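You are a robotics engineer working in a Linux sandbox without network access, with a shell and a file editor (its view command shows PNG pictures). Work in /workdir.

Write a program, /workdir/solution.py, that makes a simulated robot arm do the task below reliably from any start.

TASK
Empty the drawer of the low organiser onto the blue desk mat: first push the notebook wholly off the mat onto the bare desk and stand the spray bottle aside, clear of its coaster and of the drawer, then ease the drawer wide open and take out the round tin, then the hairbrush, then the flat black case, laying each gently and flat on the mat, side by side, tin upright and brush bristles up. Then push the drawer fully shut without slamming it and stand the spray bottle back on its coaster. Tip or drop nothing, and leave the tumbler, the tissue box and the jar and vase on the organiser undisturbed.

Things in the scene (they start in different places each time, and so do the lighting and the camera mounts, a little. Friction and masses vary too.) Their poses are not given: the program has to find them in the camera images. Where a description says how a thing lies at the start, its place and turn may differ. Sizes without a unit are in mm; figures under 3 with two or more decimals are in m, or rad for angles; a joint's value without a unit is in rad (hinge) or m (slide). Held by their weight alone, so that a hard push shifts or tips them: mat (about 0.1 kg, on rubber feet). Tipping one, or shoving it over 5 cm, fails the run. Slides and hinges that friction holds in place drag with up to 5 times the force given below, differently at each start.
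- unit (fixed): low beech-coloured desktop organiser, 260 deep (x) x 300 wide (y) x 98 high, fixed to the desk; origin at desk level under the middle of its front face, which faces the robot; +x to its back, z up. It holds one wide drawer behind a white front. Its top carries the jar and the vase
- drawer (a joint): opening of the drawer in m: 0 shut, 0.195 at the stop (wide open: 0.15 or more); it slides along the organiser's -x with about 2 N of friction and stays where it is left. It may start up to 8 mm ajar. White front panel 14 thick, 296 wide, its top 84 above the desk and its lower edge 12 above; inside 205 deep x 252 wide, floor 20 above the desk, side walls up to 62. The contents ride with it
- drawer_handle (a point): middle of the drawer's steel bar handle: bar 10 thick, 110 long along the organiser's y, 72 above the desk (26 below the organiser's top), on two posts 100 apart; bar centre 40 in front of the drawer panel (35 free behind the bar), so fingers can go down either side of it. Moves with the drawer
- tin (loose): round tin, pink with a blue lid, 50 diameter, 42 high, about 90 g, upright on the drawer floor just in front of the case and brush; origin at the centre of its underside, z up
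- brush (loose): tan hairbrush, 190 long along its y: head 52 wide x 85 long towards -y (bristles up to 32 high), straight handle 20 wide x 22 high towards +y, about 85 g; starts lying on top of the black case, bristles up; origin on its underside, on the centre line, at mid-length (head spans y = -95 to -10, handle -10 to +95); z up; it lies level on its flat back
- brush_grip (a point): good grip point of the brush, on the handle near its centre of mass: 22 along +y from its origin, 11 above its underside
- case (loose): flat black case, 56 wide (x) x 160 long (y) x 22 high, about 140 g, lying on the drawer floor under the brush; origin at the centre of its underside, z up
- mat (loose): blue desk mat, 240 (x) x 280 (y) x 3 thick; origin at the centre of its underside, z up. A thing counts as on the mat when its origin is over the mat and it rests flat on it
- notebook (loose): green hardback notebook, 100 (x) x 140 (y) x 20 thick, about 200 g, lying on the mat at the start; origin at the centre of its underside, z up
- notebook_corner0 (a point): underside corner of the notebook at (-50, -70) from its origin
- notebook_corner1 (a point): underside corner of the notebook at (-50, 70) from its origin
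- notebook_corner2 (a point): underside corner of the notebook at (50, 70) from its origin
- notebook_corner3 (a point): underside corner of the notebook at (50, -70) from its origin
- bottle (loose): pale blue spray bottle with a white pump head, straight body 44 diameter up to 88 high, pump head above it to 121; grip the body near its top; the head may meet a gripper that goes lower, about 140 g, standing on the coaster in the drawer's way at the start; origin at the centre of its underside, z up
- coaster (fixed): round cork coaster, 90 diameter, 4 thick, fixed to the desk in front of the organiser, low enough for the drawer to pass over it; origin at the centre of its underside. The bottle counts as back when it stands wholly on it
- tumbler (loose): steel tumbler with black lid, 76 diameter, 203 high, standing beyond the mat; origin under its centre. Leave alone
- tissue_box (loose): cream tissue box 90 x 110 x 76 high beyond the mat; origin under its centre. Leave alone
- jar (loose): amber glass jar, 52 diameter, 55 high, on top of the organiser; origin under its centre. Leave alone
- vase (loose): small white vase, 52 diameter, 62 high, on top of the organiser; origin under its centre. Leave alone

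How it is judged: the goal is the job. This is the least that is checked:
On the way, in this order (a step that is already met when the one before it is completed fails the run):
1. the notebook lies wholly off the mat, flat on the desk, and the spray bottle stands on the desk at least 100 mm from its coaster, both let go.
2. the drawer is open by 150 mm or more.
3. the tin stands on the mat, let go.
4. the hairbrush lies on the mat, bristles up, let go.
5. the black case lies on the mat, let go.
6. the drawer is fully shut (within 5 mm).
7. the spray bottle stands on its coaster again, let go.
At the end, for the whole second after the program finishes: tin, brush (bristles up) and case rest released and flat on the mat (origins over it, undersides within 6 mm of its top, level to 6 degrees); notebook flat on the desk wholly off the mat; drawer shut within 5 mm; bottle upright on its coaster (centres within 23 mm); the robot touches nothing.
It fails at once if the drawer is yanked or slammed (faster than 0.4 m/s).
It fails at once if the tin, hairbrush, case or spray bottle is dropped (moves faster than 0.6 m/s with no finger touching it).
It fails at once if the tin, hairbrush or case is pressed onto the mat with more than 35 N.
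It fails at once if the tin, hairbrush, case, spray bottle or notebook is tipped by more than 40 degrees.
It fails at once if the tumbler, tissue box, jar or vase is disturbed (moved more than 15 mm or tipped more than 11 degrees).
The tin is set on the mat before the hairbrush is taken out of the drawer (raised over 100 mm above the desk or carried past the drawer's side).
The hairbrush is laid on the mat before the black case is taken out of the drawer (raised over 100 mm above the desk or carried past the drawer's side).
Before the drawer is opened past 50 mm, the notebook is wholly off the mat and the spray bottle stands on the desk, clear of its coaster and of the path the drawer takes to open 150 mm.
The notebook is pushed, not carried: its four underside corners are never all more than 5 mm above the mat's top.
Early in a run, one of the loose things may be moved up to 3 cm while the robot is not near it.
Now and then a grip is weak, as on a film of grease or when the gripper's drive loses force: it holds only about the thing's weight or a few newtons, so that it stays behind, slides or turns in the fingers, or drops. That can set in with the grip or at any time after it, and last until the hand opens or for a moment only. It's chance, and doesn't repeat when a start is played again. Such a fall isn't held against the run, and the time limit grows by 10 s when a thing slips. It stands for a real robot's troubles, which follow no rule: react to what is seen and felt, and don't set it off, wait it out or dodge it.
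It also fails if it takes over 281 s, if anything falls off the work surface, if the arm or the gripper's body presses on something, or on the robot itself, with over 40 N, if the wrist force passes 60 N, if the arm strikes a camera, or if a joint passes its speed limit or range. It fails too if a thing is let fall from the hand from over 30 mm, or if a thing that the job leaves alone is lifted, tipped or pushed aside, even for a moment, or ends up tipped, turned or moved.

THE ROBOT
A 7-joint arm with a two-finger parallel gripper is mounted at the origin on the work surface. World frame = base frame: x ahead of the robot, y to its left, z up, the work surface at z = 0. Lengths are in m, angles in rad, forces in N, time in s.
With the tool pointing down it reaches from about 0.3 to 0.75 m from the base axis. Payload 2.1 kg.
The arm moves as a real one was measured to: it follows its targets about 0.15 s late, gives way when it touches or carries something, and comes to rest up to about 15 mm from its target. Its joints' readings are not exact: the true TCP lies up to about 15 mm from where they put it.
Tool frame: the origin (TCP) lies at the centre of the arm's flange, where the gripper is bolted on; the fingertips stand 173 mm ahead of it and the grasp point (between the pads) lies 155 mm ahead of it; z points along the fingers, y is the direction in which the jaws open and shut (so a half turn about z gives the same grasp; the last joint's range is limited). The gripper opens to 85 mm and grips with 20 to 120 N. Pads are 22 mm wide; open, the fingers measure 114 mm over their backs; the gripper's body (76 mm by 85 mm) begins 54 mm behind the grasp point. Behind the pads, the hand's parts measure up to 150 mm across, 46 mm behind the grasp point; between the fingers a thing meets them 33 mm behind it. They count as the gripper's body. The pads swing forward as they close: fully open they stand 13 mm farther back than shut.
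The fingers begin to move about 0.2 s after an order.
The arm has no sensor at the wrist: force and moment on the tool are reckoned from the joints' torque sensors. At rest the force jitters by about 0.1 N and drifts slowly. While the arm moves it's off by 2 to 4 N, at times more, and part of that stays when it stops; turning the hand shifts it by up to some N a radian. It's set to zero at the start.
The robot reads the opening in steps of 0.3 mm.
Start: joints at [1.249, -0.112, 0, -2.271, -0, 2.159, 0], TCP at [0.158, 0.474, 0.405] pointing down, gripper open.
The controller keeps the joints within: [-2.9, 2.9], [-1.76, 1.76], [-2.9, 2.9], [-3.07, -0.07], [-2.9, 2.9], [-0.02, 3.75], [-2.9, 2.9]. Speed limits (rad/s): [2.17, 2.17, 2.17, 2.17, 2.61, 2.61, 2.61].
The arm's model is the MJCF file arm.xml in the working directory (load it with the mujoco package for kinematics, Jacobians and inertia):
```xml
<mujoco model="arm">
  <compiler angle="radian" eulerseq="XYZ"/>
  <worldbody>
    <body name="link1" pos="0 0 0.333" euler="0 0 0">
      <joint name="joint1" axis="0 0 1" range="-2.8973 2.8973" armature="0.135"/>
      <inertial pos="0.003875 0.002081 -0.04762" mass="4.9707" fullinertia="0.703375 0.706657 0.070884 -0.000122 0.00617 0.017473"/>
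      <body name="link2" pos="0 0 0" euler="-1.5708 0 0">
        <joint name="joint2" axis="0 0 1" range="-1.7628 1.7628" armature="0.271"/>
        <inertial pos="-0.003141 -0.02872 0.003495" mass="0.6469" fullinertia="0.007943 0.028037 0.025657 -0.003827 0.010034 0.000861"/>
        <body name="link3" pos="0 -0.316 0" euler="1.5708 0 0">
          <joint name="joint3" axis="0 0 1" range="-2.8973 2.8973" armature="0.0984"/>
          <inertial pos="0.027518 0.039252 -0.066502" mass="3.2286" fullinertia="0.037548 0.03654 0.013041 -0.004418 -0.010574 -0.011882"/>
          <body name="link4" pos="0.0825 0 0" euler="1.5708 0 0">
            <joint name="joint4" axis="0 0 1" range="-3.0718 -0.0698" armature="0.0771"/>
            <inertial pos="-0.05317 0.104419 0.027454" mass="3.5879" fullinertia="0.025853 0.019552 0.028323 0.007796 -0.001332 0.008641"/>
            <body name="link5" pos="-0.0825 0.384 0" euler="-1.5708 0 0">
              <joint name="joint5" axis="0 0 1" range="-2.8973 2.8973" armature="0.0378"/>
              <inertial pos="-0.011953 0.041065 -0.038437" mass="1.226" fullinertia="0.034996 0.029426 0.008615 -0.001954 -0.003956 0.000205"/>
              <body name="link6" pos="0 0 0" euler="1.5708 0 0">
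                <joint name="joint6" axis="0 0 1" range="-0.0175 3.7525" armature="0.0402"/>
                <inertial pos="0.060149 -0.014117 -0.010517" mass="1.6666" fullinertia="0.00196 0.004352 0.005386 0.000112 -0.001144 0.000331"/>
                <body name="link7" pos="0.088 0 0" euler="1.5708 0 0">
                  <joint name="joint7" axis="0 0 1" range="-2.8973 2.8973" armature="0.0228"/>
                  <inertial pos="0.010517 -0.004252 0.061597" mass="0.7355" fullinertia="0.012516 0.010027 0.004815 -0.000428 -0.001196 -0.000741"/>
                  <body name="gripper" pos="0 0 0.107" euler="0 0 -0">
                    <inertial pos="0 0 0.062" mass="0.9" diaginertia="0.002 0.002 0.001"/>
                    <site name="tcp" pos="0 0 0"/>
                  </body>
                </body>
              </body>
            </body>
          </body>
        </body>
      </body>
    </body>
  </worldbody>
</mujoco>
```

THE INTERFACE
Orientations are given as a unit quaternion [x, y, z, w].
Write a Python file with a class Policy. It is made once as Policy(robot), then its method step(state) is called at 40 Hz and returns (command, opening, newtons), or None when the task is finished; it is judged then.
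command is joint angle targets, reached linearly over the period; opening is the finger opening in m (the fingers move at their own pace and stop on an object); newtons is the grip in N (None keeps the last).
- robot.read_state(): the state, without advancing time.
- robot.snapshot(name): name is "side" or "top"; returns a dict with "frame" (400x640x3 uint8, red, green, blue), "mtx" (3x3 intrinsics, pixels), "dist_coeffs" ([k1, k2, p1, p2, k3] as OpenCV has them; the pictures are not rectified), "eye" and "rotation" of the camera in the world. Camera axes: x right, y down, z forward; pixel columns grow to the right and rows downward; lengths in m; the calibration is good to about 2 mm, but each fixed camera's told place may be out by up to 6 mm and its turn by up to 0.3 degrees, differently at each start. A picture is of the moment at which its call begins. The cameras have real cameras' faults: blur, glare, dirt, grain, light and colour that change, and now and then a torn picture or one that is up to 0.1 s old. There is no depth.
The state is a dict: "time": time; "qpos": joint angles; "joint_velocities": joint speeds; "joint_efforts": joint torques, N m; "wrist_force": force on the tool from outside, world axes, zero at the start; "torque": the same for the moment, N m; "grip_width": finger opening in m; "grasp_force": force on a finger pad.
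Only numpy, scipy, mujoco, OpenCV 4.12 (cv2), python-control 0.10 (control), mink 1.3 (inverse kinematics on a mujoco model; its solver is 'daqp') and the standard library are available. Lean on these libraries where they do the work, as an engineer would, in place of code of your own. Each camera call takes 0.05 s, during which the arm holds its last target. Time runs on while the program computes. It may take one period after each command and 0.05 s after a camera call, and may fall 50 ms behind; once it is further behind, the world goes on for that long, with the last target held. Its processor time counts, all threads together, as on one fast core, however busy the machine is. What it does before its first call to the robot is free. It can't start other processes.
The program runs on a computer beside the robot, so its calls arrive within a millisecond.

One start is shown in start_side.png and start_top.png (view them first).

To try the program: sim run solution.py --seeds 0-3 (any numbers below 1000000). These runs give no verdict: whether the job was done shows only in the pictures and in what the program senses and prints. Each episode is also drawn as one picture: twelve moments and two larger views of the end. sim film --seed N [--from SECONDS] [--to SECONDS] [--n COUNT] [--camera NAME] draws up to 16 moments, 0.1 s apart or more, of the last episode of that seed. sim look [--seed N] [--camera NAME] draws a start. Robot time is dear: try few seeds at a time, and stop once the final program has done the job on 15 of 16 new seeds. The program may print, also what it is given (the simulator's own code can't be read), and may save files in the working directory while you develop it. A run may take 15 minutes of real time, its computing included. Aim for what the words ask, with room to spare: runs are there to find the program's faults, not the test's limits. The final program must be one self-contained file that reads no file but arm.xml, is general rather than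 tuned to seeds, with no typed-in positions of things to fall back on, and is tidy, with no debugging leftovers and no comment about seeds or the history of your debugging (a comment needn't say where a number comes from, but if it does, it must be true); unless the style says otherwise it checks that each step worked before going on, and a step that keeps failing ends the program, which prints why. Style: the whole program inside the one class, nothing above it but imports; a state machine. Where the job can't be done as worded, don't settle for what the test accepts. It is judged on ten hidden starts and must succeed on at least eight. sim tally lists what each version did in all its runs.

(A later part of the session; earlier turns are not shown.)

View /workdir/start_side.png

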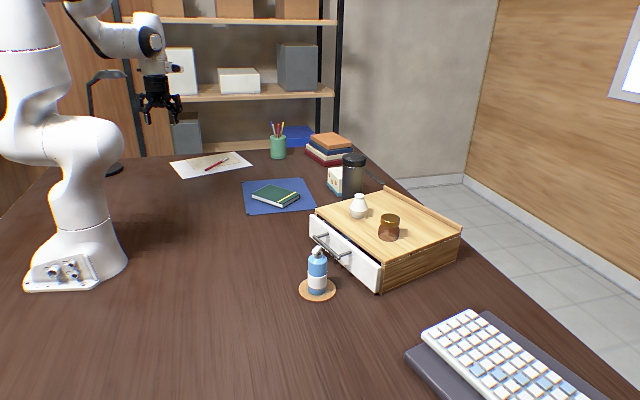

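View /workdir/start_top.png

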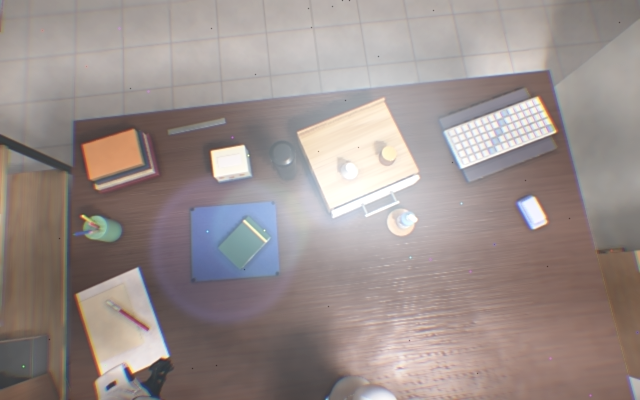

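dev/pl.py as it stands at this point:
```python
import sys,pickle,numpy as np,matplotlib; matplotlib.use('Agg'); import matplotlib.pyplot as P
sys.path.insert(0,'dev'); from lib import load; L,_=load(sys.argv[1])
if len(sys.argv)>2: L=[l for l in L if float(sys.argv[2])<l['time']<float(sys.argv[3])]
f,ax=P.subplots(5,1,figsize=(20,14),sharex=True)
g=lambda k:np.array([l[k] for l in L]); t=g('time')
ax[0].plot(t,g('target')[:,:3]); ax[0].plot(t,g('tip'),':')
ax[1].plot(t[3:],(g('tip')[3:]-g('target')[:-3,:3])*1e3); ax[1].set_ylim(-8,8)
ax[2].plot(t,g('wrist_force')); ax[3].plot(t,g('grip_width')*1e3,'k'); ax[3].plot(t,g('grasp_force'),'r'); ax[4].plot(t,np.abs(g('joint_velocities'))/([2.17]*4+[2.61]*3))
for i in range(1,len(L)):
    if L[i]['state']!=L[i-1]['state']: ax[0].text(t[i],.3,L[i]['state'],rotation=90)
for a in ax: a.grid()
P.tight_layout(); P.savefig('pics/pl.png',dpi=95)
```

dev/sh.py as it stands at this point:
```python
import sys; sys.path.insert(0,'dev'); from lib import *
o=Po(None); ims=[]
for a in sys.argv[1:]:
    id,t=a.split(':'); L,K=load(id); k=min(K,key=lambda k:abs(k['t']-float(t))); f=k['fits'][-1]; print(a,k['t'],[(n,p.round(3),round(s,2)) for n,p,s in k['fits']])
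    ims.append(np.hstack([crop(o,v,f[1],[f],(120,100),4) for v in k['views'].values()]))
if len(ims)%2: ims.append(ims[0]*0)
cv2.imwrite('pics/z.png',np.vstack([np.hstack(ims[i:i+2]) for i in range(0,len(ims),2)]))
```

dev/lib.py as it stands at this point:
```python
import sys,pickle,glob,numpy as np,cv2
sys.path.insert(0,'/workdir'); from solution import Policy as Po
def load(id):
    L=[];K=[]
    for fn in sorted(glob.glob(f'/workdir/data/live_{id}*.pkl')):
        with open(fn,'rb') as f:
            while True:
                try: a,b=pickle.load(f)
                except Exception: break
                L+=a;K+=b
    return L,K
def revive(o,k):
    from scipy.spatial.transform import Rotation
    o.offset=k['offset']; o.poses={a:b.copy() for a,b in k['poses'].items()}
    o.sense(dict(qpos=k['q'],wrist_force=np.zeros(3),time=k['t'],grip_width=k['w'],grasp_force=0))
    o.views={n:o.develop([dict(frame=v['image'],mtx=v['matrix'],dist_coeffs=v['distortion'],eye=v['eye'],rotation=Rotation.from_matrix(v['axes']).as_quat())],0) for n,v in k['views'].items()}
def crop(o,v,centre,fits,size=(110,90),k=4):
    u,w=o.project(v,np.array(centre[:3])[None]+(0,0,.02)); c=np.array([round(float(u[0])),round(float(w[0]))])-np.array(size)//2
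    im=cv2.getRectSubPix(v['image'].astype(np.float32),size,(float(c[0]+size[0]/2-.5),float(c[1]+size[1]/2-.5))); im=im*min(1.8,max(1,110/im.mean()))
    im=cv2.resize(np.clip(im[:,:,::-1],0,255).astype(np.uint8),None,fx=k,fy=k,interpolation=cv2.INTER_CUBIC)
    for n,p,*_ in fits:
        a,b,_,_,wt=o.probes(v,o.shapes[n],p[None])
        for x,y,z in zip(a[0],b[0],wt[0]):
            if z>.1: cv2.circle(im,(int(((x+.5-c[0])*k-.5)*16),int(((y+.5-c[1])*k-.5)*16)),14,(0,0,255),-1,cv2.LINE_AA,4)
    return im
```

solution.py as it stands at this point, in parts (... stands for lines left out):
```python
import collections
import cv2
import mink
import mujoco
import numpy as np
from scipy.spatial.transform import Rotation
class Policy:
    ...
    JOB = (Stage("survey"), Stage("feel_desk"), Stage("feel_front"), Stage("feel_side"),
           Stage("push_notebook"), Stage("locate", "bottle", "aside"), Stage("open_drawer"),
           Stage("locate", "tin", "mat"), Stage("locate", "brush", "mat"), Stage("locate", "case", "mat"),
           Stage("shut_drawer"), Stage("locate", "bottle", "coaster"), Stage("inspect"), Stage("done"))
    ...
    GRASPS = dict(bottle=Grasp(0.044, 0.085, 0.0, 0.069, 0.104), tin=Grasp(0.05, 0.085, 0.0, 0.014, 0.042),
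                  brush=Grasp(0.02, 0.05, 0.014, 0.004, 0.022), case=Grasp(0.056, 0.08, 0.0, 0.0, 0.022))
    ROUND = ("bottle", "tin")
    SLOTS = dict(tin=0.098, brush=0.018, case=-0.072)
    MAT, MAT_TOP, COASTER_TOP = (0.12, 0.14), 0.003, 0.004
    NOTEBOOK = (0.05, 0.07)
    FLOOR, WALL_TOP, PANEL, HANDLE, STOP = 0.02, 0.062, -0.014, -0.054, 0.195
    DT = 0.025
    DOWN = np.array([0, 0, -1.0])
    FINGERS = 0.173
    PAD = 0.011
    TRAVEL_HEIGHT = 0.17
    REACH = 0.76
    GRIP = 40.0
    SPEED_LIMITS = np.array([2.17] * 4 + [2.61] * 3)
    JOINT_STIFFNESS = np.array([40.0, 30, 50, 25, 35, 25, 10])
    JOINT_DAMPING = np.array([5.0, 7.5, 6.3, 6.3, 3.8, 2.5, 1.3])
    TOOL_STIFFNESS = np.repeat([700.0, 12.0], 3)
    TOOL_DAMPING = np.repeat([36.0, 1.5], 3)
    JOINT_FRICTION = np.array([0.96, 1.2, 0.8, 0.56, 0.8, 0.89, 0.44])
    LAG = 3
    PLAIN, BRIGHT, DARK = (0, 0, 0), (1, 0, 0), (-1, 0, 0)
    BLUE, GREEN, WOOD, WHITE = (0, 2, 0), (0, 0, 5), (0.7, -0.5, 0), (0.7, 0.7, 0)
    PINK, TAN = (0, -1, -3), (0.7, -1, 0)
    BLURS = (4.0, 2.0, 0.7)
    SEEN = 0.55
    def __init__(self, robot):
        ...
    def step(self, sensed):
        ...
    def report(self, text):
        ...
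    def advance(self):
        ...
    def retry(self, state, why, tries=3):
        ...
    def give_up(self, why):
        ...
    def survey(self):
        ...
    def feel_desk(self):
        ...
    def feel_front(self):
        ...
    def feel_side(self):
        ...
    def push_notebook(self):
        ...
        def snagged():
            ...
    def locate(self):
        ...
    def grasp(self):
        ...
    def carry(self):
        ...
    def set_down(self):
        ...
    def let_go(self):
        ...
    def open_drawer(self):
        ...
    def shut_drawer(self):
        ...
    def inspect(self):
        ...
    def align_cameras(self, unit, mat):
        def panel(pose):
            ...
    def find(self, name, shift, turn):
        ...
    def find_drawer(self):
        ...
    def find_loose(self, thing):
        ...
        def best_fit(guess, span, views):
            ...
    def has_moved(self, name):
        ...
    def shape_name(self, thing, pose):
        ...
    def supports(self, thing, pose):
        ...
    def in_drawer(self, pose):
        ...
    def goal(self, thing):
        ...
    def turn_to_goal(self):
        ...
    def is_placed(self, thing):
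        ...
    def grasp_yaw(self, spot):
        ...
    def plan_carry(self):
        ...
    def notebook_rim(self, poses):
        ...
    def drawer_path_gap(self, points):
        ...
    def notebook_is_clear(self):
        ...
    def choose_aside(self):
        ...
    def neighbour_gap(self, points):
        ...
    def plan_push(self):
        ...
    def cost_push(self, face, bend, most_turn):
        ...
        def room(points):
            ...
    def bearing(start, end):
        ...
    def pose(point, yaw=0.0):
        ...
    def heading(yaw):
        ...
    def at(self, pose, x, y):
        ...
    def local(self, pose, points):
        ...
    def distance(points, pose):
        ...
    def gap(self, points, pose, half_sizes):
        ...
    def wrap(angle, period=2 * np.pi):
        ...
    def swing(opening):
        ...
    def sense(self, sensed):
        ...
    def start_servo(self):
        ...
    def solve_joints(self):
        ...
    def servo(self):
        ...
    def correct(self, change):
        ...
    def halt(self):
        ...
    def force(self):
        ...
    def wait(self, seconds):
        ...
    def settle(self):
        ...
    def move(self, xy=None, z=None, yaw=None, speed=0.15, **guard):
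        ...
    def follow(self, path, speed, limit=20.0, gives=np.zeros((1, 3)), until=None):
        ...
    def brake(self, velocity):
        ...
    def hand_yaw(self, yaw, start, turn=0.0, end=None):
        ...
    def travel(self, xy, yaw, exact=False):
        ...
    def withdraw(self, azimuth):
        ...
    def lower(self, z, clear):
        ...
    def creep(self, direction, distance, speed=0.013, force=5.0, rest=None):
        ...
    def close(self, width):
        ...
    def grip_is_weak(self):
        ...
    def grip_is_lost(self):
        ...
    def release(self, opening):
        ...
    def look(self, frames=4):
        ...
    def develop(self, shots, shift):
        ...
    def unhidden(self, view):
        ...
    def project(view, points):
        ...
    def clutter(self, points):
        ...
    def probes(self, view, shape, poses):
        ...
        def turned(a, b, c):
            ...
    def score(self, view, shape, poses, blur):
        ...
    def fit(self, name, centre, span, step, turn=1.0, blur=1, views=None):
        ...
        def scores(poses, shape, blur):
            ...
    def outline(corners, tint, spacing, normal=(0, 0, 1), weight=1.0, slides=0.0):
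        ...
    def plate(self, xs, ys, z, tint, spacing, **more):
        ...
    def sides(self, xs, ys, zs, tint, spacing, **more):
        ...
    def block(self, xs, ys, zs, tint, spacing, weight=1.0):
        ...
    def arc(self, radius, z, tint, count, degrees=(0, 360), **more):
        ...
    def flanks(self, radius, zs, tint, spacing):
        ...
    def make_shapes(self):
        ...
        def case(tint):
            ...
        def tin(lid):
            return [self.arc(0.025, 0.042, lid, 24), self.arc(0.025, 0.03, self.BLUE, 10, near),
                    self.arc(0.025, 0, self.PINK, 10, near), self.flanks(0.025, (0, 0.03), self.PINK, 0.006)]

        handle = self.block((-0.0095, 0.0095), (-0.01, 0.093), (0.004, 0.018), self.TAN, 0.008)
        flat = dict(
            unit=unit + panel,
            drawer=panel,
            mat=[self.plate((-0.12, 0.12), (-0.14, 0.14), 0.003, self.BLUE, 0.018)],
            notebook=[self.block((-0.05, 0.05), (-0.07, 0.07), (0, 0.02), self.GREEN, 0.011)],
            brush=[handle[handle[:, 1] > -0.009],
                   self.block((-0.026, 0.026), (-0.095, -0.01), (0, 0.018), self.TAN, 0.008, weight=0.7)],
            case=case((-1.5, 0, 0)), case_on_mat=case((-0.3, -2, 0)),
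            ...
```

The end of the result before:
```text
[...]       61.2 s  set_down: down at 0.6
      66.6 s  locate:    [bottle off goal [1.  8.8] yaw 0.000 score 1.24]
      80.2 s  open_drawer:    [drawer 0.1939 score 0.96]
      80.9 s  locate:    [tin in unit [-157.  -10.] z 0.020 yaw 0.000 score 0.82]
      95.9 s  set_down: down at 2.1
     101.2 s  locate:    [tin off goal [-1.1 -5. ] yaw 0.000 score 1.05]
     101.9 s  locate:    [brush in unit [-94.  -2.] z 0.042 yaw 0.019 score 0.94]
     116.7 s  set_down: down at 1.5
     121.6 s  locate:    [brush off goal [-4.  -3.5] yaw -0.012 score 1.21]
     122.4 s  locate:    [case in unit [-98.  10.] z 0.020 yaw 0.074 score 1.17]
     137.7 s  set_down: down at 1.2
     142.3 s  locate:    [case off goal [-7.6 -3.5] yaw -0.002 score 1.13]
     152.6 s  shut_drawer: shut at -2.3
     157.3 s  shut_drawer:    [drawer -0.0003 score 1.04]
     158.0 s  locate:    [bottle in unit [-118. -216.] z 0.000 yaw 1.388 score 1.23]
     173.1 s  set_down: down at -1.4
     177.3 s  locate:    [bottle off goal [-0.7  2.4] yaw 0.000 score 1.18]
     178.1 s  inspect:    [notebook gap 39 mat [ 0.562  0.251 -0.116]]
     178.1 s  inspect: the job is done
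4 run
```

```bash
cd /workdir; python3 dev/pl.py 331522 92 100; mv pics/pl.png pics/pl1.png; python3 dev/pl.py 345091 124 150; python3 dev/sh.py 341687:100 341687:106 344679:78 331522:147 345091:101.5 345091:122
```

View /workdir/pics/pl1.png

View /workdir/pics/pl.png

View /workdir/pics/z.png

```text
341687:100 100.0167 [('mat', array([0.517, 0.124, 0.   , 0.045, 0.   ]), 0.86), ('brush', array([ 0.525, -0.247,  0.042,  0.301,  0.   ]), 0.49), ('brush', array([ 0.527, -0.252,  0.02 ,  0.312,  0.   ]), 0.5), ('brush', array([ 0.523, -0.245,  0.042,  0.3  ,  0.   ]), 0.5), ('brush', array([ 0.526, -0.251,  0.02 ,  0.305,  0.   ]), 0.5), ('brush', array([ 0.527, -0.247,  0.042,  0.304,  0.   ]), 0.52), ('brush', array([ 0.537, -0.225,  0.02 ,  0.306,  0.   ]), 0.55)]
341687:106 106.625 [('mat', array([0.517, 0.124, 0.   , 0.046, 0.   ]), 0.85), ('brush', array([ 0.525, -0.246,  0.042,  0.302,  0.   ]), 0.53), ('brush', array([ 0.533, -0.21 ,  0.02 ,  0.301,  0.   ]), 0.61), ('brush', array([ 0.523, -0.244,  0.042,  0.3  ,  0.   ]), 0.36), ('brush', array([ 0.526, -0.25 ,  0.02 ,  0.304,  0.   ]), 0.35), ('brush', array([ 0.527, -0.247,  0.042,  0.297,  0.   ]), 0.56), ('brush', array([ 0.533, -0.21 ,  0.02 ,  0.301,  0.   ]), 0.61)]
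344679:78 77.7417 [('drawer', array([ 0.597, -0.203,  0.   ,  0.217,  0.196]), 0.9)]
331522:147 147.1083 [('mat', array([ 0.563,  0.19 ,  0.   , -0.033,  0.   ]), 1.31), ('case', array([ 0.463, -0.285,  0.02 ,  0.198,  0.   ]), 0.74)]
345091:101.5 101.5167 [('mat', array([ 0.593,  0.203,  0.   , -0.098,  0.   ]), 1.23), ('brush', array([ 0.589, -0.166,  0.042, -0.058,  0.   ]), 0.82), ('brush', array([ 0.595, -0.17 ,  0.02 , -0.071,  0.   ]), 0.71)]
345091:122 121.9333 [('mat', array([ 0.593,  0.203,  0.   , -0.095,  0.   ]), 1.22), ('case', array([ 0.59 , -0.166,  0.02 ,  0.031,  0.   ]), 0.99)]
```

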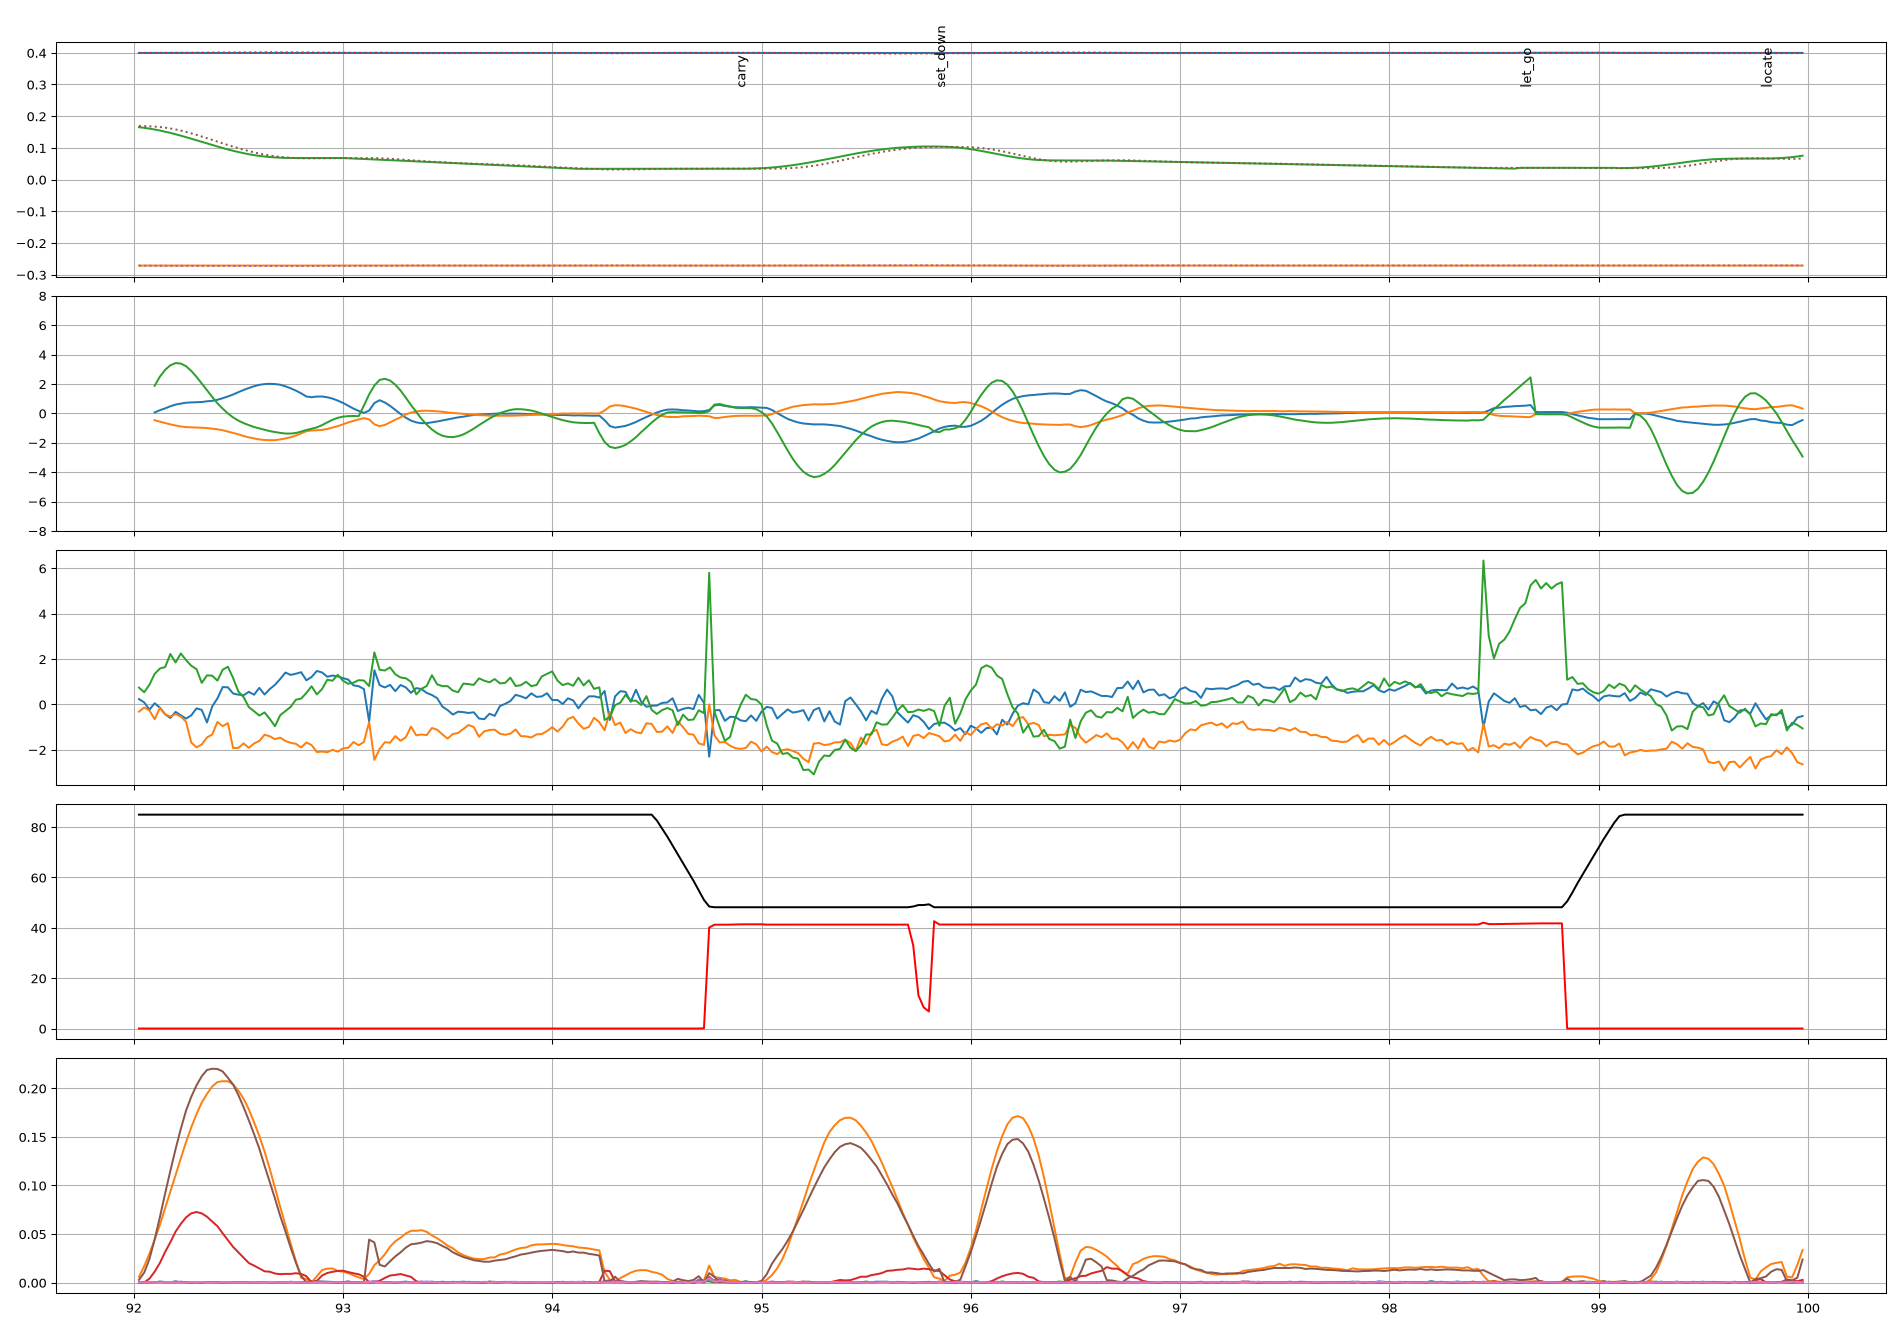

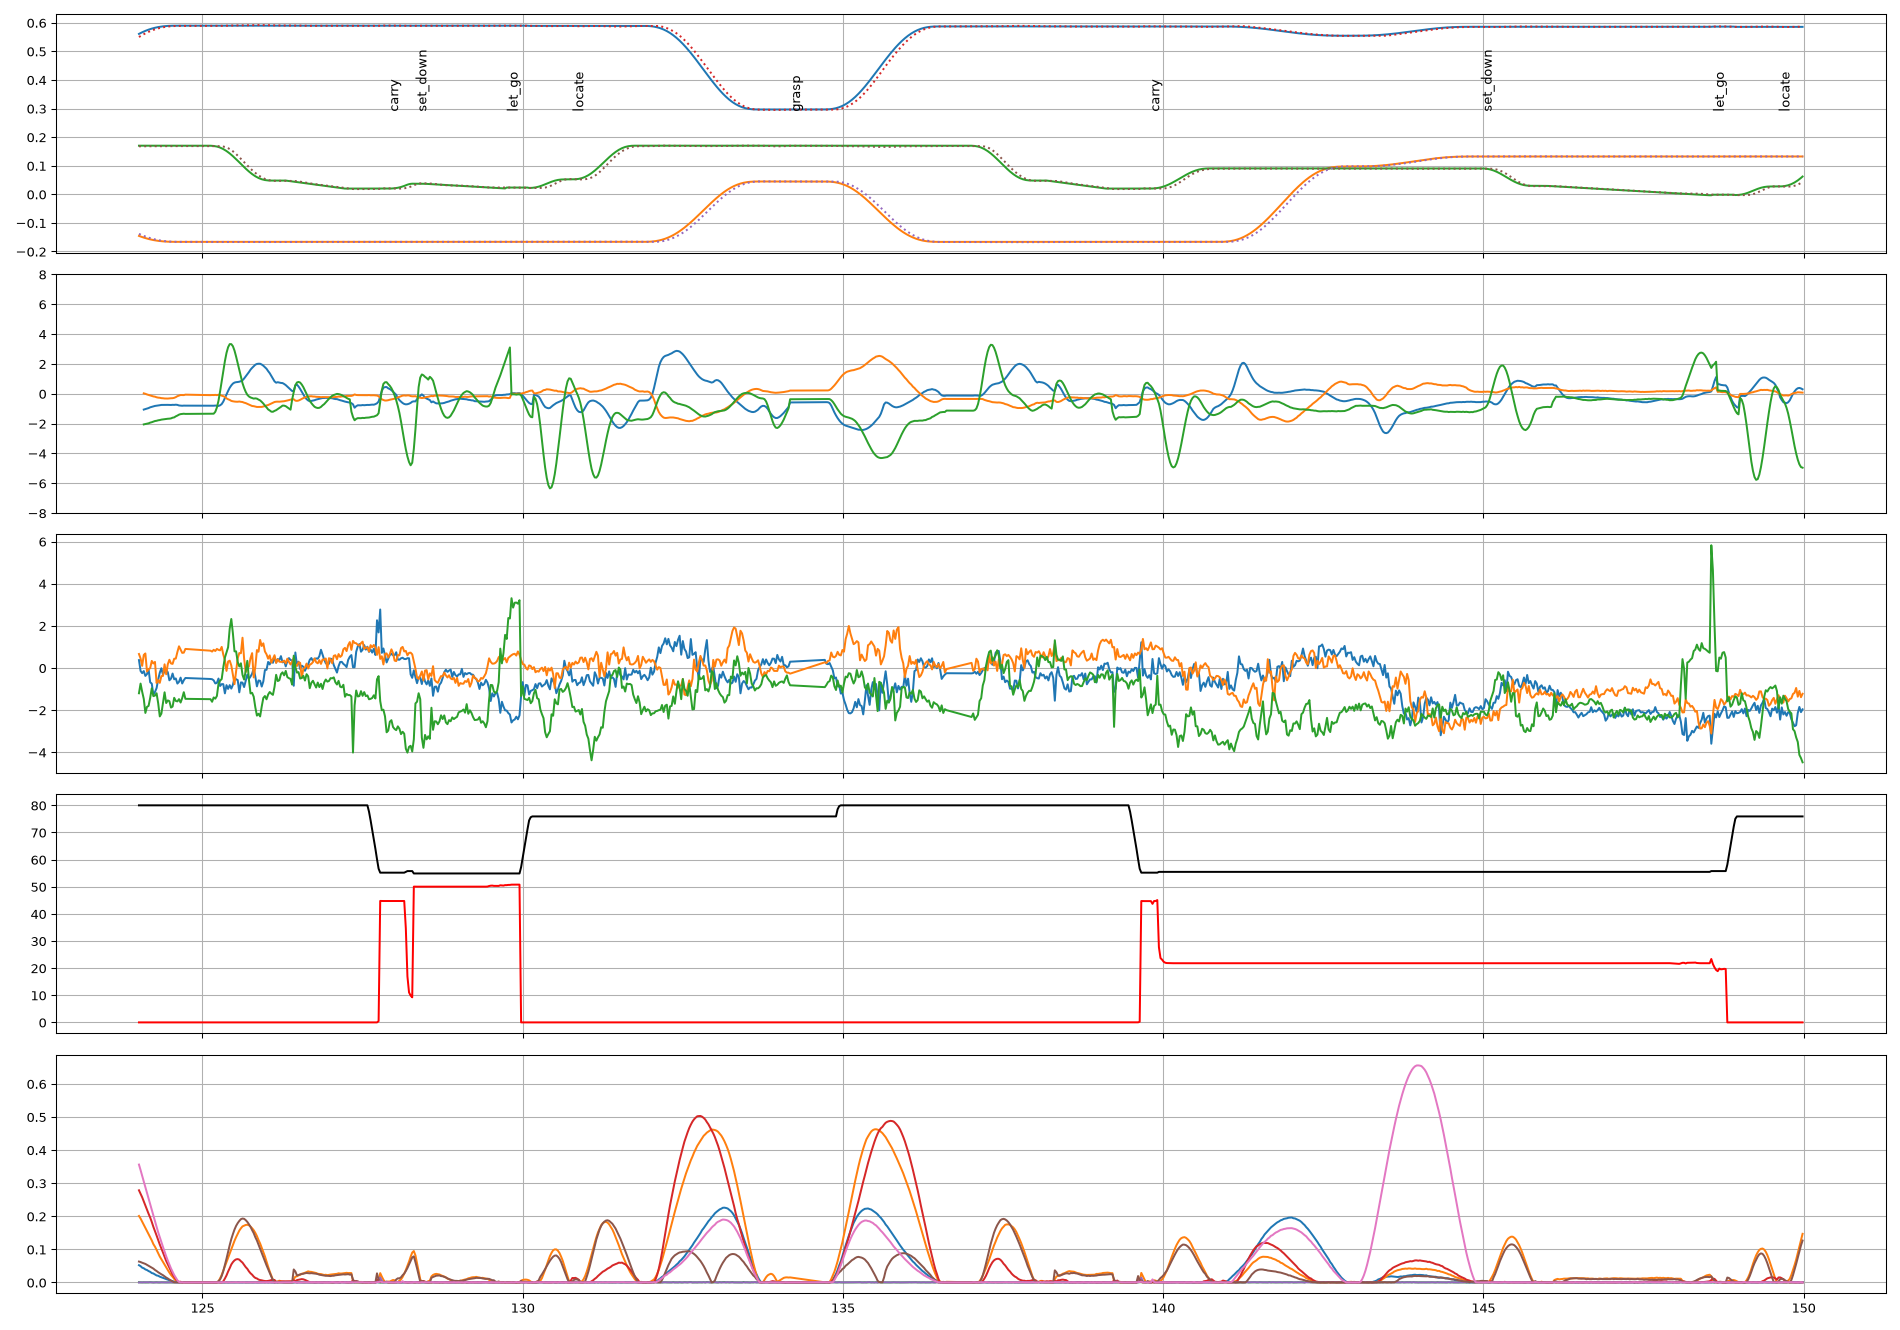

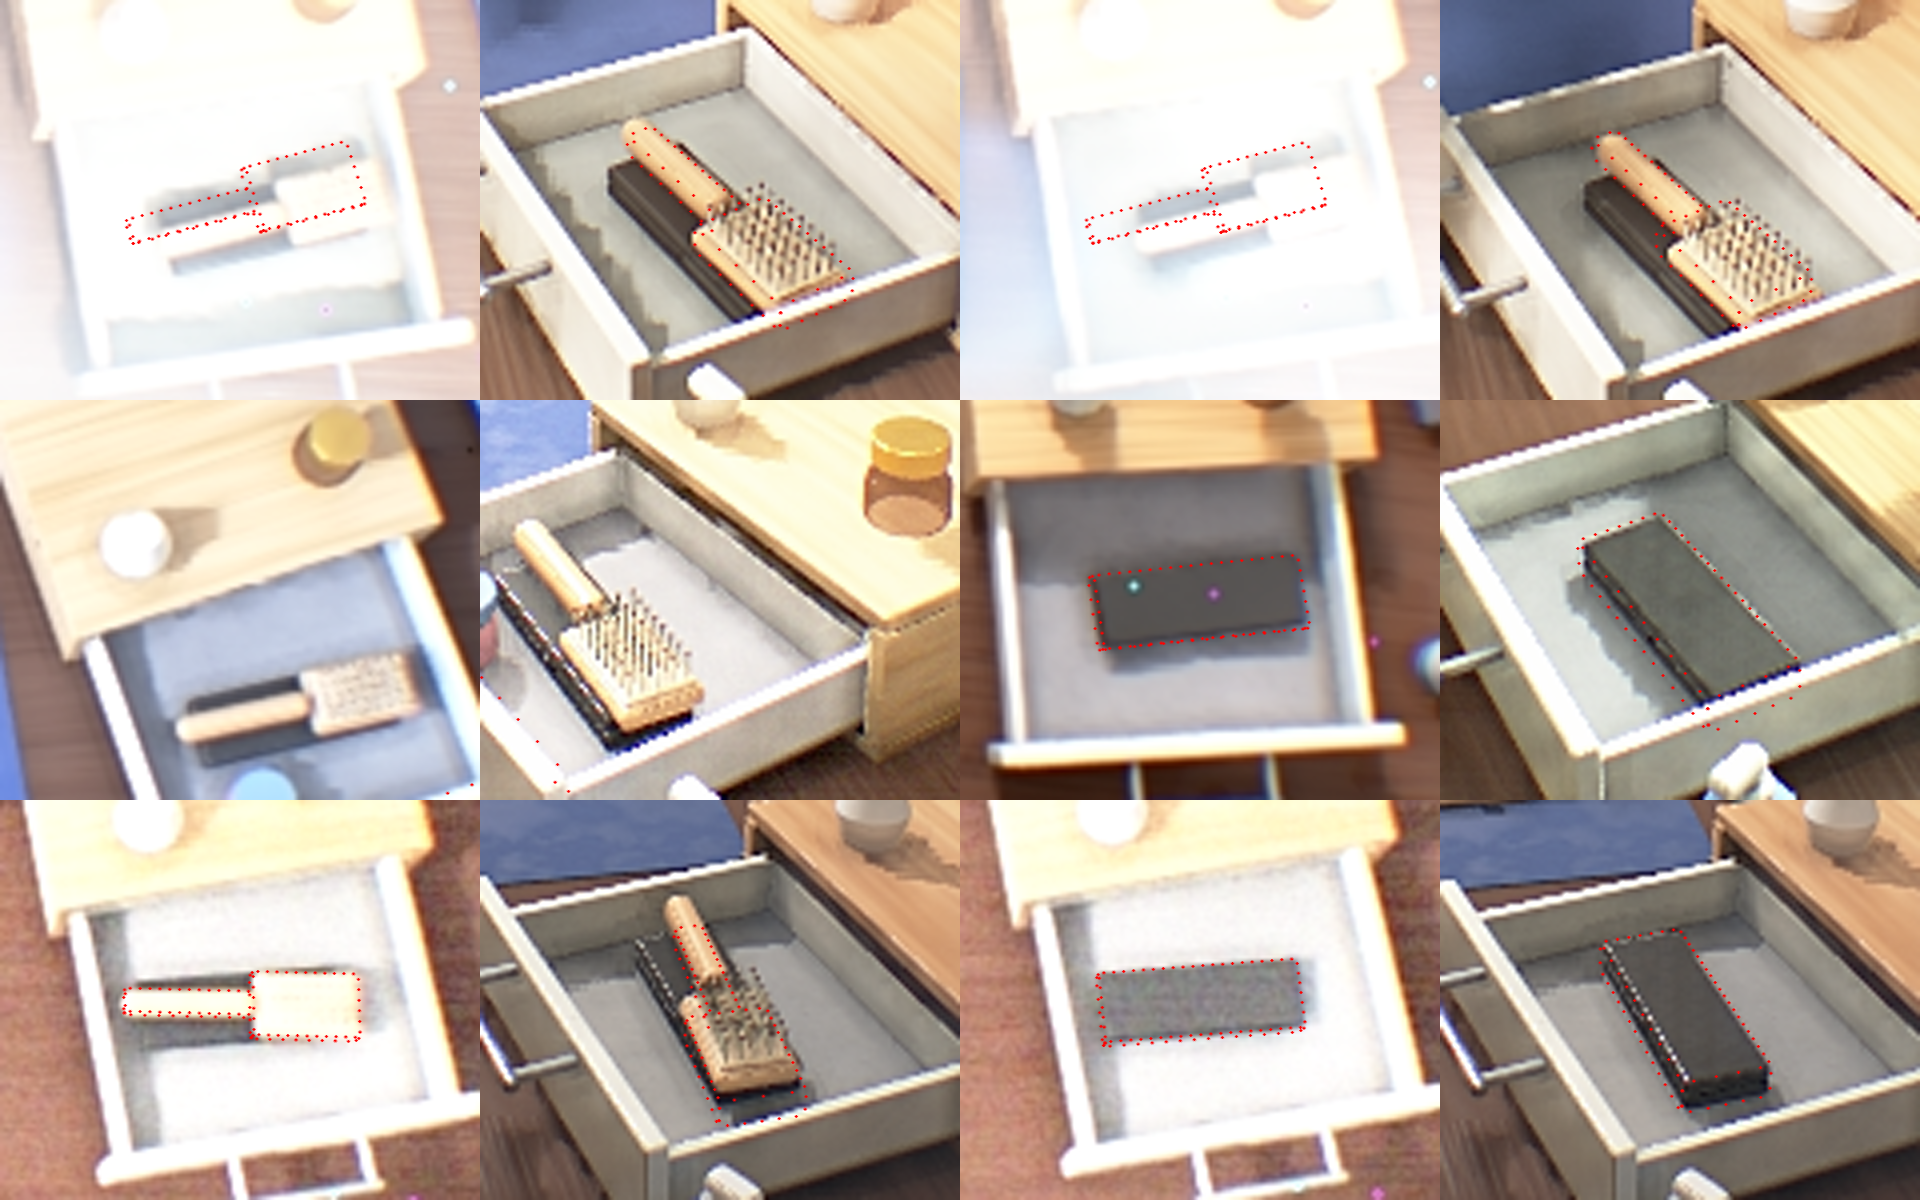

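```bash
cd /workdir; cat > dev/bt.py <<'E'
import sys,os; sys.path.insert(0,'dev'); from lib import *
np.set_printoptions(precision=2,suppress=True,linewidth=220)
o=Po(None); cases=[]
ids=sorted({f.split('_')[1] for f in os.listdir('data') if f.startswith('live_')})
for id in ids:
    L,K=load(id)
    for k in K:
        fs=[f for f in k['fits'] if f[0]=='brush']
        if k['state']=='locate' and fs and (fs[0][2]>.7 or id=='341687'):
            revive(o,k); p=fs[0][1]
            if id=='341687': p=np.array([.526,-.247,.042,.3,0])
            cases.append((o.views,p,id))
print(len(cases))
def mk(hw=.0095,z0=.004,z1=.018,hh=.018,wh=.7,tint=(0.7,-1,0),far=1.,hend=.093):
    h=o.block((-hw,hw),(-.01,hend),(z0,z1),tint,.008); H=o.block((-.026,.026),(-.095,-.01),(0,hh),tint,.008,weight=wh)
    H[H[:,8]>.3,12]*=far
    return np.vstack([h[h[:,1]>-.009],H]),False
def ev(**kw):
    o.shapes['x']=mk(**kw); R=[]
    for vs,p,id in cases:
        r=[]
        for v in vs.values():
            q,s=o.fit('x',p,(.03,.03,0,.2,0),.007,.1,views=[v]); r+=[s,*(o.local(p,q)*1e3)]
        R.append(r)
    R=np.array(R); d=np.array([c[1][2]>.01 for c in cases])
    print(kw,'top %.2f'%R[:,0].mean(),'side drawer',R[d,3].mean().round(2),R[d,3].min().round(2),R[d,4:].mean(0),R[d,4:].std(0),'mat',R[~d,3].mean().round(2),R[~d,4:].mean(0),R[~d,4:].std(0))
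ev()
for kw in (dict(z1=.021),dict(z0=.001),dict(z0=.006,z1=.02),dict(hh=.015),dict(hh=.022),dict(hh=.026),dict(wh=.4),dict(far=.5),dict(tint=(.4,-2,0)),dict(tint=(.2,-3,0)),dict(tint=(.4,-3,-1)),dict(hw=.0105)): ev(**kw)
E
OMP_NUM_THREADS=1 OPENBLAS_NUM_THREADS=1 python3 dev/bt.py
```

```text
19
{} top 0.93 side drawer 0.64 0.5 [0.2  0.87] [0.85 1.73] mat 0.89 [-2.15 -1.76] [2.76 2.49]
{'z1': 0.021} top 0.92 side drawer 0.61 0.46 [-0.23 -2.32] [1.21 4.15] mat 0.87 [ 0.5  -1.48] [2.87 2.05]
{'z0': 0.001} top 0.92 side drawer 0.62 0.48 [ 0.46 -0.29] [1.02 4.42] mat 0.86 [-3.39 -0.79] [3.21 3.07]
{'z0': 0.006, 'z1': 0.02} top 0.93 side drawer 0.63 0.5 [-0.59 -0.76] [0.86 4.05] mat 0.9 [ 0.24 -1.81] [2.88 2.08]
{'hh': 0.015} top 0.93 side drawer 0.69 0.56 [-0.12 -0.01] [0.5  3.14] mat 0.95 [-3.41 -1.16] [2.7  2.44]
{'hh': 0.022} top 0.92 side drawer 0.62 0.49 [0.89 1.78] [0.62 2.03] mat 0.82 [-4.45  0.03] [3.53 2.9 ]
{'hh': 0.026} top 0.91 side drawer 0.62 0.52 [0.88 1.15] [0.91 1.74] mat 0.82 [-5.62  1.17] [2.77 2.01]
{'wh': 0.4} top 0.97 side drawer 0.7 0.56 [0.27 1.06] [0.66 1.84] mat 0.94 [-2.31 -0.82] [2.73 2.31]
{'far': 0.5} top 0.95 side drawer 0.69 0.55 [0.76 1.27] [0.47 2.06] mat 0.92 [-3.45 -0.22] [2.88 2.06]
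{'tint': (0.4, -2, 0)} top 0.92 side drawer 0.7 0.55 [0.5  5.24] [0.83 4.41] mat 0.97 [-0.95 -1.8 ] [2.51 2.42]
{'tint': (0.2, -3, 0)} top 0.93 side drawer 0.74 0.61 [0.37 6.38] [1.38 4.78] mat 1.01 [-0.56 -1.88] [2.57 2.44]
{'tint': (0.4, -3, -1)} top 0.95 side drawer 0.75 0.61 [0.51 5.1 ] [0.96 4.44] mat 1.01 [-0.53 -1.98] [2.59 2.41]
{'hw': 0.0105} top 0.93 side drawer 0.61 0.48 [0.09 1.  ] [0.84 2.12] mat 0.89 [-2.06 -1.3 ] [2.76 2.33]
```

```bash
cd /workdir; python3 - <<'E'
s=open('dev/bt.py').read()
s=s[:s.index('ev()\n')]+'''
for kw in (dict(hh=.015,wh=.6,far=.6,tint=(.5,-2,-.5),z0=.005,z1=.019),dict(hh=.014,wh=.6,far=.6,tint=(.5,-3,-1),z0=.005,z1=.019),dict(hh=.013,wh=.6,tint=(.5,-3,-1),z0=.005,z1=.019),dict(hh=.015,wh=.5,tint=(.6,-3,-1),z0=.005,z1=.019,hw=.009),dict(hh=.011,wh=.6,tint=(.5,-3,-1),z0=.005,z1=.019)): ev(**kw)
'''
open('dev/bt2.py','w').write(s)
E
OMP_NUM_THREADS=1 OPENBLAS_NUM_THREADS=1 python3 dev/bt2.py
cat > dev/stat.py <<'E'
import sys,os; sys.path.insert(0,'dev'); from lib import *
np.set_printoptions(precision=2,suppress=True,linewidth=220)
o=Po(None); import collections; T=collections.defaultdict(list)
ids=sorted({f.split('_')[1] for f in os.listdir('data') if f.startswith('live_')})
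for id in ids:
    L,K=load(id); first={}
    for k in K:
        if k['state']!='locate': continue
        revive(o,k); u=o.poses['unit']
        for n in ('tin','brush','case'):
            fs=[f for f in k['fits'] if f[0]==n]
            if fs and n not in first:
                first[n]=1; c=o.pose(o.at(u,.09-u[4],0),u[3]); c[2]=.042 if n=='brush' else .02; sp=(.09,.09,0,.4*(n!='tin'),0)
                j,sj=o.fit(n,c,sp,.007,.1); r=[o.fit(n,c,sp,.007,.1,views=[v]) for v in o.views.values()]
                T[n].append([int(id)//1000,sj]+[x for q,s in r for x in (s,*(o.local(np.append(j[:3],u[3]),q)*1e3))])
        if len(first)==3 and any(f[0]=='case_on_mat' for f in k['fits']):
            for n in ('tin','brush','case'):
                c=o.pose(o.at(u,.09-u[4],0),u[3]); c[2]=.042 if n=='brush' else .02
                T['absent '+n].append(o.fit(n,c,(.09,.09,0,.4*(n!='tin'),0),.007,.1)[1])
for n,v in T.items(): print(n); print(np.array(v))
E
OMP_NUM_THREADS=1 OPENBLAS_NUM_THREADS=1 python3 -c "exec(open('dev/stat.py').read())"; mv dev/stat.py dev/scores.py
```

```text
19
{'hh': 0.015, 'wh': 0.6, 'far': 0.6, 'tint': (0.5, -2, -0.5), 'z0': 0.005, 'z1': 0.019} top 0.97 side drawer 0.79 0.64 [-0.13 -0.75] [0.42 3.04] mat 1.05 [-1.57  0.37] [2.37 1.49]
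{'hh': 0.014, 'wh': 0.6, 'far': 0.6, 'tint': (0.5, -3, -1), 'z0': 0.005, 'z1': 0.019} top 1.00 side drawer 0.84 0.69 [-0.09 -0.63] [0.48 3.91] mat 1.09 [-1.31  0.44] [2.34 1.33]
{'hh': 0.013, 'wh': 0.6, 'tint': (0.5, -3, -1), 'z0': 0.005, 'z1': 0.019} top 0.98 side drawer 0.84 0.69 [ 0.22 -3.03] [1.25 2.34] mat 1.08 [-0.54 -1.05] [2.87 2.3 ]
{'hh': 0.015, 'wh': 0.5, 'tint': (0.6, -3, -1), 'z0': 0.005, 'z1': 0.019, 'hw': 0.009} top 0.99 side drawer 0.83 0.69 [-0.13 -1.  ] [0.6  4.17] mat 1.09 [-0.61 -1.14] [2.55 2.21]
{'hh': 0.011, 'wh': 0.6, 'tint': (0.5, -3, -1), 'z0': 0.005, 'z1': 0.019} top 0.98 side drawer 0.85 0.7 [ 0.23 -1.94] [1.04 2.08] mat 1.09 [-1.45 -0.38] [2.85 2.  ]
tin
[[331.     0.75   0.74   1.44   1.15   0.78  -0.91  -1.32]
 [341.     0.76   0.33  -1.73   2.99   0.77  -0.07  -1.17]
 [344.     0.64   0.57   1.9    0.48   0.66  -1.3   -1.25]
 [345.     0.93   0.45   0.91   0.52   0.93  -0.34  -0.5 ]
 [354.     0.81   0.69   2.28   0.33   0.83  -1.18  -1.59]
 [366.     0.86   0.87  -0.24   0.53   0.88  -0.42  -1.81]
 [371.     0.8    0.83   1.77  -0.8    0.6   -1.32   0.65]
 [371.     1.05   0.85   0.77   0.64   1.05  -0.41  -1.23]]
brush
[[331.     0.98   0.99   0.66  -0.47   0.65  -0.46   1.64]
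 [341.     0.49   0.5   -1.25   1.36   0.52   2.12  -1.08]
 [344.     0.98   0.98  -0.14   0.36   0.59  -2.18   0.34]
 [345.     0.82   0.76  -0.27  -0.41   0.82   0.24   0.28]
 [354.     0.97   0.98   0.1   -1.63   0.66   0.46   2.43]
 [366.     0.9    0.91  -0.78  -0.61   0.86   1.04   4.49]
 [371.     0.98   1.     0.8   -1.95   0.56   0.05   3.23]
 [371.     0.97   0.99   0.89  -0.86   0.91   0.03   2.44]]
case
[[331.     0.74   0.79   1.2    2.06   0.65  -1.09  -4.4 ]
 [344.     1.11   1.13   0.66   1.23   0.93  -0.94  -2.96]
 [345.     1.     1.    -0.05   0.17   0.83   0.18   1.84]
 [354.     1.17   1.17   0.03   0.07   1.1   -0.39  -3.54]
 [366.     1.17   1.17   0.1   -0.06   1.02   0.01  -0.22]
 [371.     1.03   1.05   1.06   0.82   0.73  -1.96  -3.11]
 [371.     1.02   1.02   0.19  -0.4    1.02  -0.24   0.26]]
absent tin
[0.21 0.18 0.14 0.14 0.26 0.18 0.15]
absent brush
[0.41 0.4  0.34 0.31 0.37 0.4  0.42]
absent case
[0.56 0.52 0.31 0.43 0.67 0.64 0.6 ]
```

```bash
cd /workdir; cat > dev/forces.py <<'E'
import sys,os; sys.path.insert(0,'dev'); from lib import *
import itertools
ids=sorted({f.split('_')[1] for f in os.listdir('data') if f.startswith('live_')})
for id in ids:
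    L,K=load(id); out={}; weak=[]
    for st,g in itertools.groupby(L,key=lambda l:l['state']):
        g=list(g); F=np.array([l['wrist_force'] for l in g])
        if st in('carry','locate') and len(g)>20:
            a=np.linalg.norm(F-F[0],axis=1).max(); b=np.linalg.norm(F[16:]-F[:-16],axis=1).max(); out[st]=np.maximum(out.get(st,0),(a,b)).round(1)
        if st=='set_down': out['down']=max(out.get('down',0),round(float((F[:,2]-np.median(F[:,2])).max()),1))
    for h,g in itertools.groupby(L,key=lambda l:l['holding'] is not None):
        g=list(g)
        if h:
            f=np.array([l['grasp_force'] for l in g]); w=f<30
            if w.any(): weak.append((g[0]['thing'],round(g[0]['time'],1),'after',np.argmax(w)/40,'for',w.sum()/40,'min',f.min().round(1),'of',len(g)/40))
    print(id,{k:np.array(v).tolist() for k,v in out.items()},weak)
E
python3 dev/forces.py
```

```text
331522 {'down': 7.1, 'locate': [3.7, 4.3], 'carry': [4.4, 4.5]} [('bottle', 51.5, 'after', np.float64(0.1), 'for', np.float64(0.475), 'min', np.float64(7.5), 'of', 0.575), ('tin', 94.9, 'after', np.float64(0.875), 'for', np.float64(0.075), 'min', np.float64(6.7), 'of', 3.75)]
341687 {'carry': [3.4, 2.8], 'down': 4.4, 'locate': [5.3, 5.4]} []
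344679 {'carry': [4.7, 5.8], 'down': 5.0, 'locate': [2.7, 3.8]} [('brush', 103.6, 'after', np.float64(3.9), 'for', np.float64(4.65), 'min', np.float64(19.0), 'of', 8.55)]
345091 {'carry': [4.6, 3.6], 'down': 7.8, 'locate': [4.2, 4.0]} [('case', 127.9, 'after', np.float64(0.3), 'for', np.float64(0.1), 'min', np.float64(9.2), 'of', 1.85), ('case', 139.8, 'after', np.float64(0.15), 'for', np.float64(8.65), 'min', np.float64(21.6), 'of', 8.8)]
354313 {'carry': [4.3, 3.7], 'down': 5.7, 'locate': [3.8, 3.7]} []
366678 {'carry': [6.0, 5.4], 'down': 6.4, 'locate': [3.9, 3.8]} []
371532 {'carry': [10.6, 12.3], 'down': 5.1, 'locate': [3.9, 3.5]} []
371845 {'carry': [7.1, 7.9], 'down': 6.2, 'locate': [4.3, 4.4]} []
```

```bash
cd /workdir; python3 - <<'E'
import sys,os; sys.path.insert(0,'dev'); from lib import *
import itertools
np.set_printoptions(precision=3,suppress=True,linewidth=200)
for id in (371532,371845,366678):
    L,K=load(id)
    for st,g in itertools.groupby(L,key=lambda l:l['state']):
        g=list(g); F=np.array([l['wrist_force'] for l in g])
        if st=='carry':
            d=np.linalg.norm(F-F[0],axis=1); i=d.argmax()
            if d[i]>5.5: print(id,g[0]['thing'],g[0]['time'],g[i]['time'],F[i]-F[0],g[i]['tip'],g[i]['grasp_force'],d[max(i-6,0):i+6].round(1))
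E
sim film --seed 10 --from 50 --to 60 --n 8
```

```text
371532 case 125.9833 126.0083 [-2.12   0.529 10.384] [ 0.474 -0.153  0.02 ] 45.619013495743275 [ 0.  10.6  4.   4.   5.1  2.7  0.1]
371845 bottle 52.9417 54.8417 [-1.222 -4.302 -3.683] [ 0.425 -0.151  0.094] 40.61891789016954 [4.3 4.3 4.3 4.2 5.1 5.4 5.8 5.5 4.8 5.2 4.9 4.8]
371845 tin 86.35 88.125 [ 0.482 -1.256 -5.385] [ 0.399 -0.096  0.104] 41.26788124412997 [4.3 4.8 4.4 4.9 4.6 5.  5.6 5.2 5.3 5.5 5.2 5.5]
371845 case 128.3333 128.3583 [-2.099  0.45   6.813] [ 0.465 -0.179  0.02 ] 45.77031866647303 [0.  7.1 2.8 4.5 5.  2.2 0.6]
366678 bottle 53.275 57.425 [ 2.328 -5.007 -2.42 ] [ 0.511 -0.223  0.094] 40.72248914279044 [5.2 5.  5.1 5.2 5.4 5.9 6.  6.  5.9 6.  5.7 5.9]
366678 bottle 159.1333 165.0583 [ 1.788 -5.454 -1.302] [ 0.517 -0.164  0.093] 41.35640892132869 [5.3 5.  5.1 5.1 5.3 5.4 5.9 5.6 5.8 5.6 5.6 5.3]
picture: /workdir/pics/part_4_10.png
```

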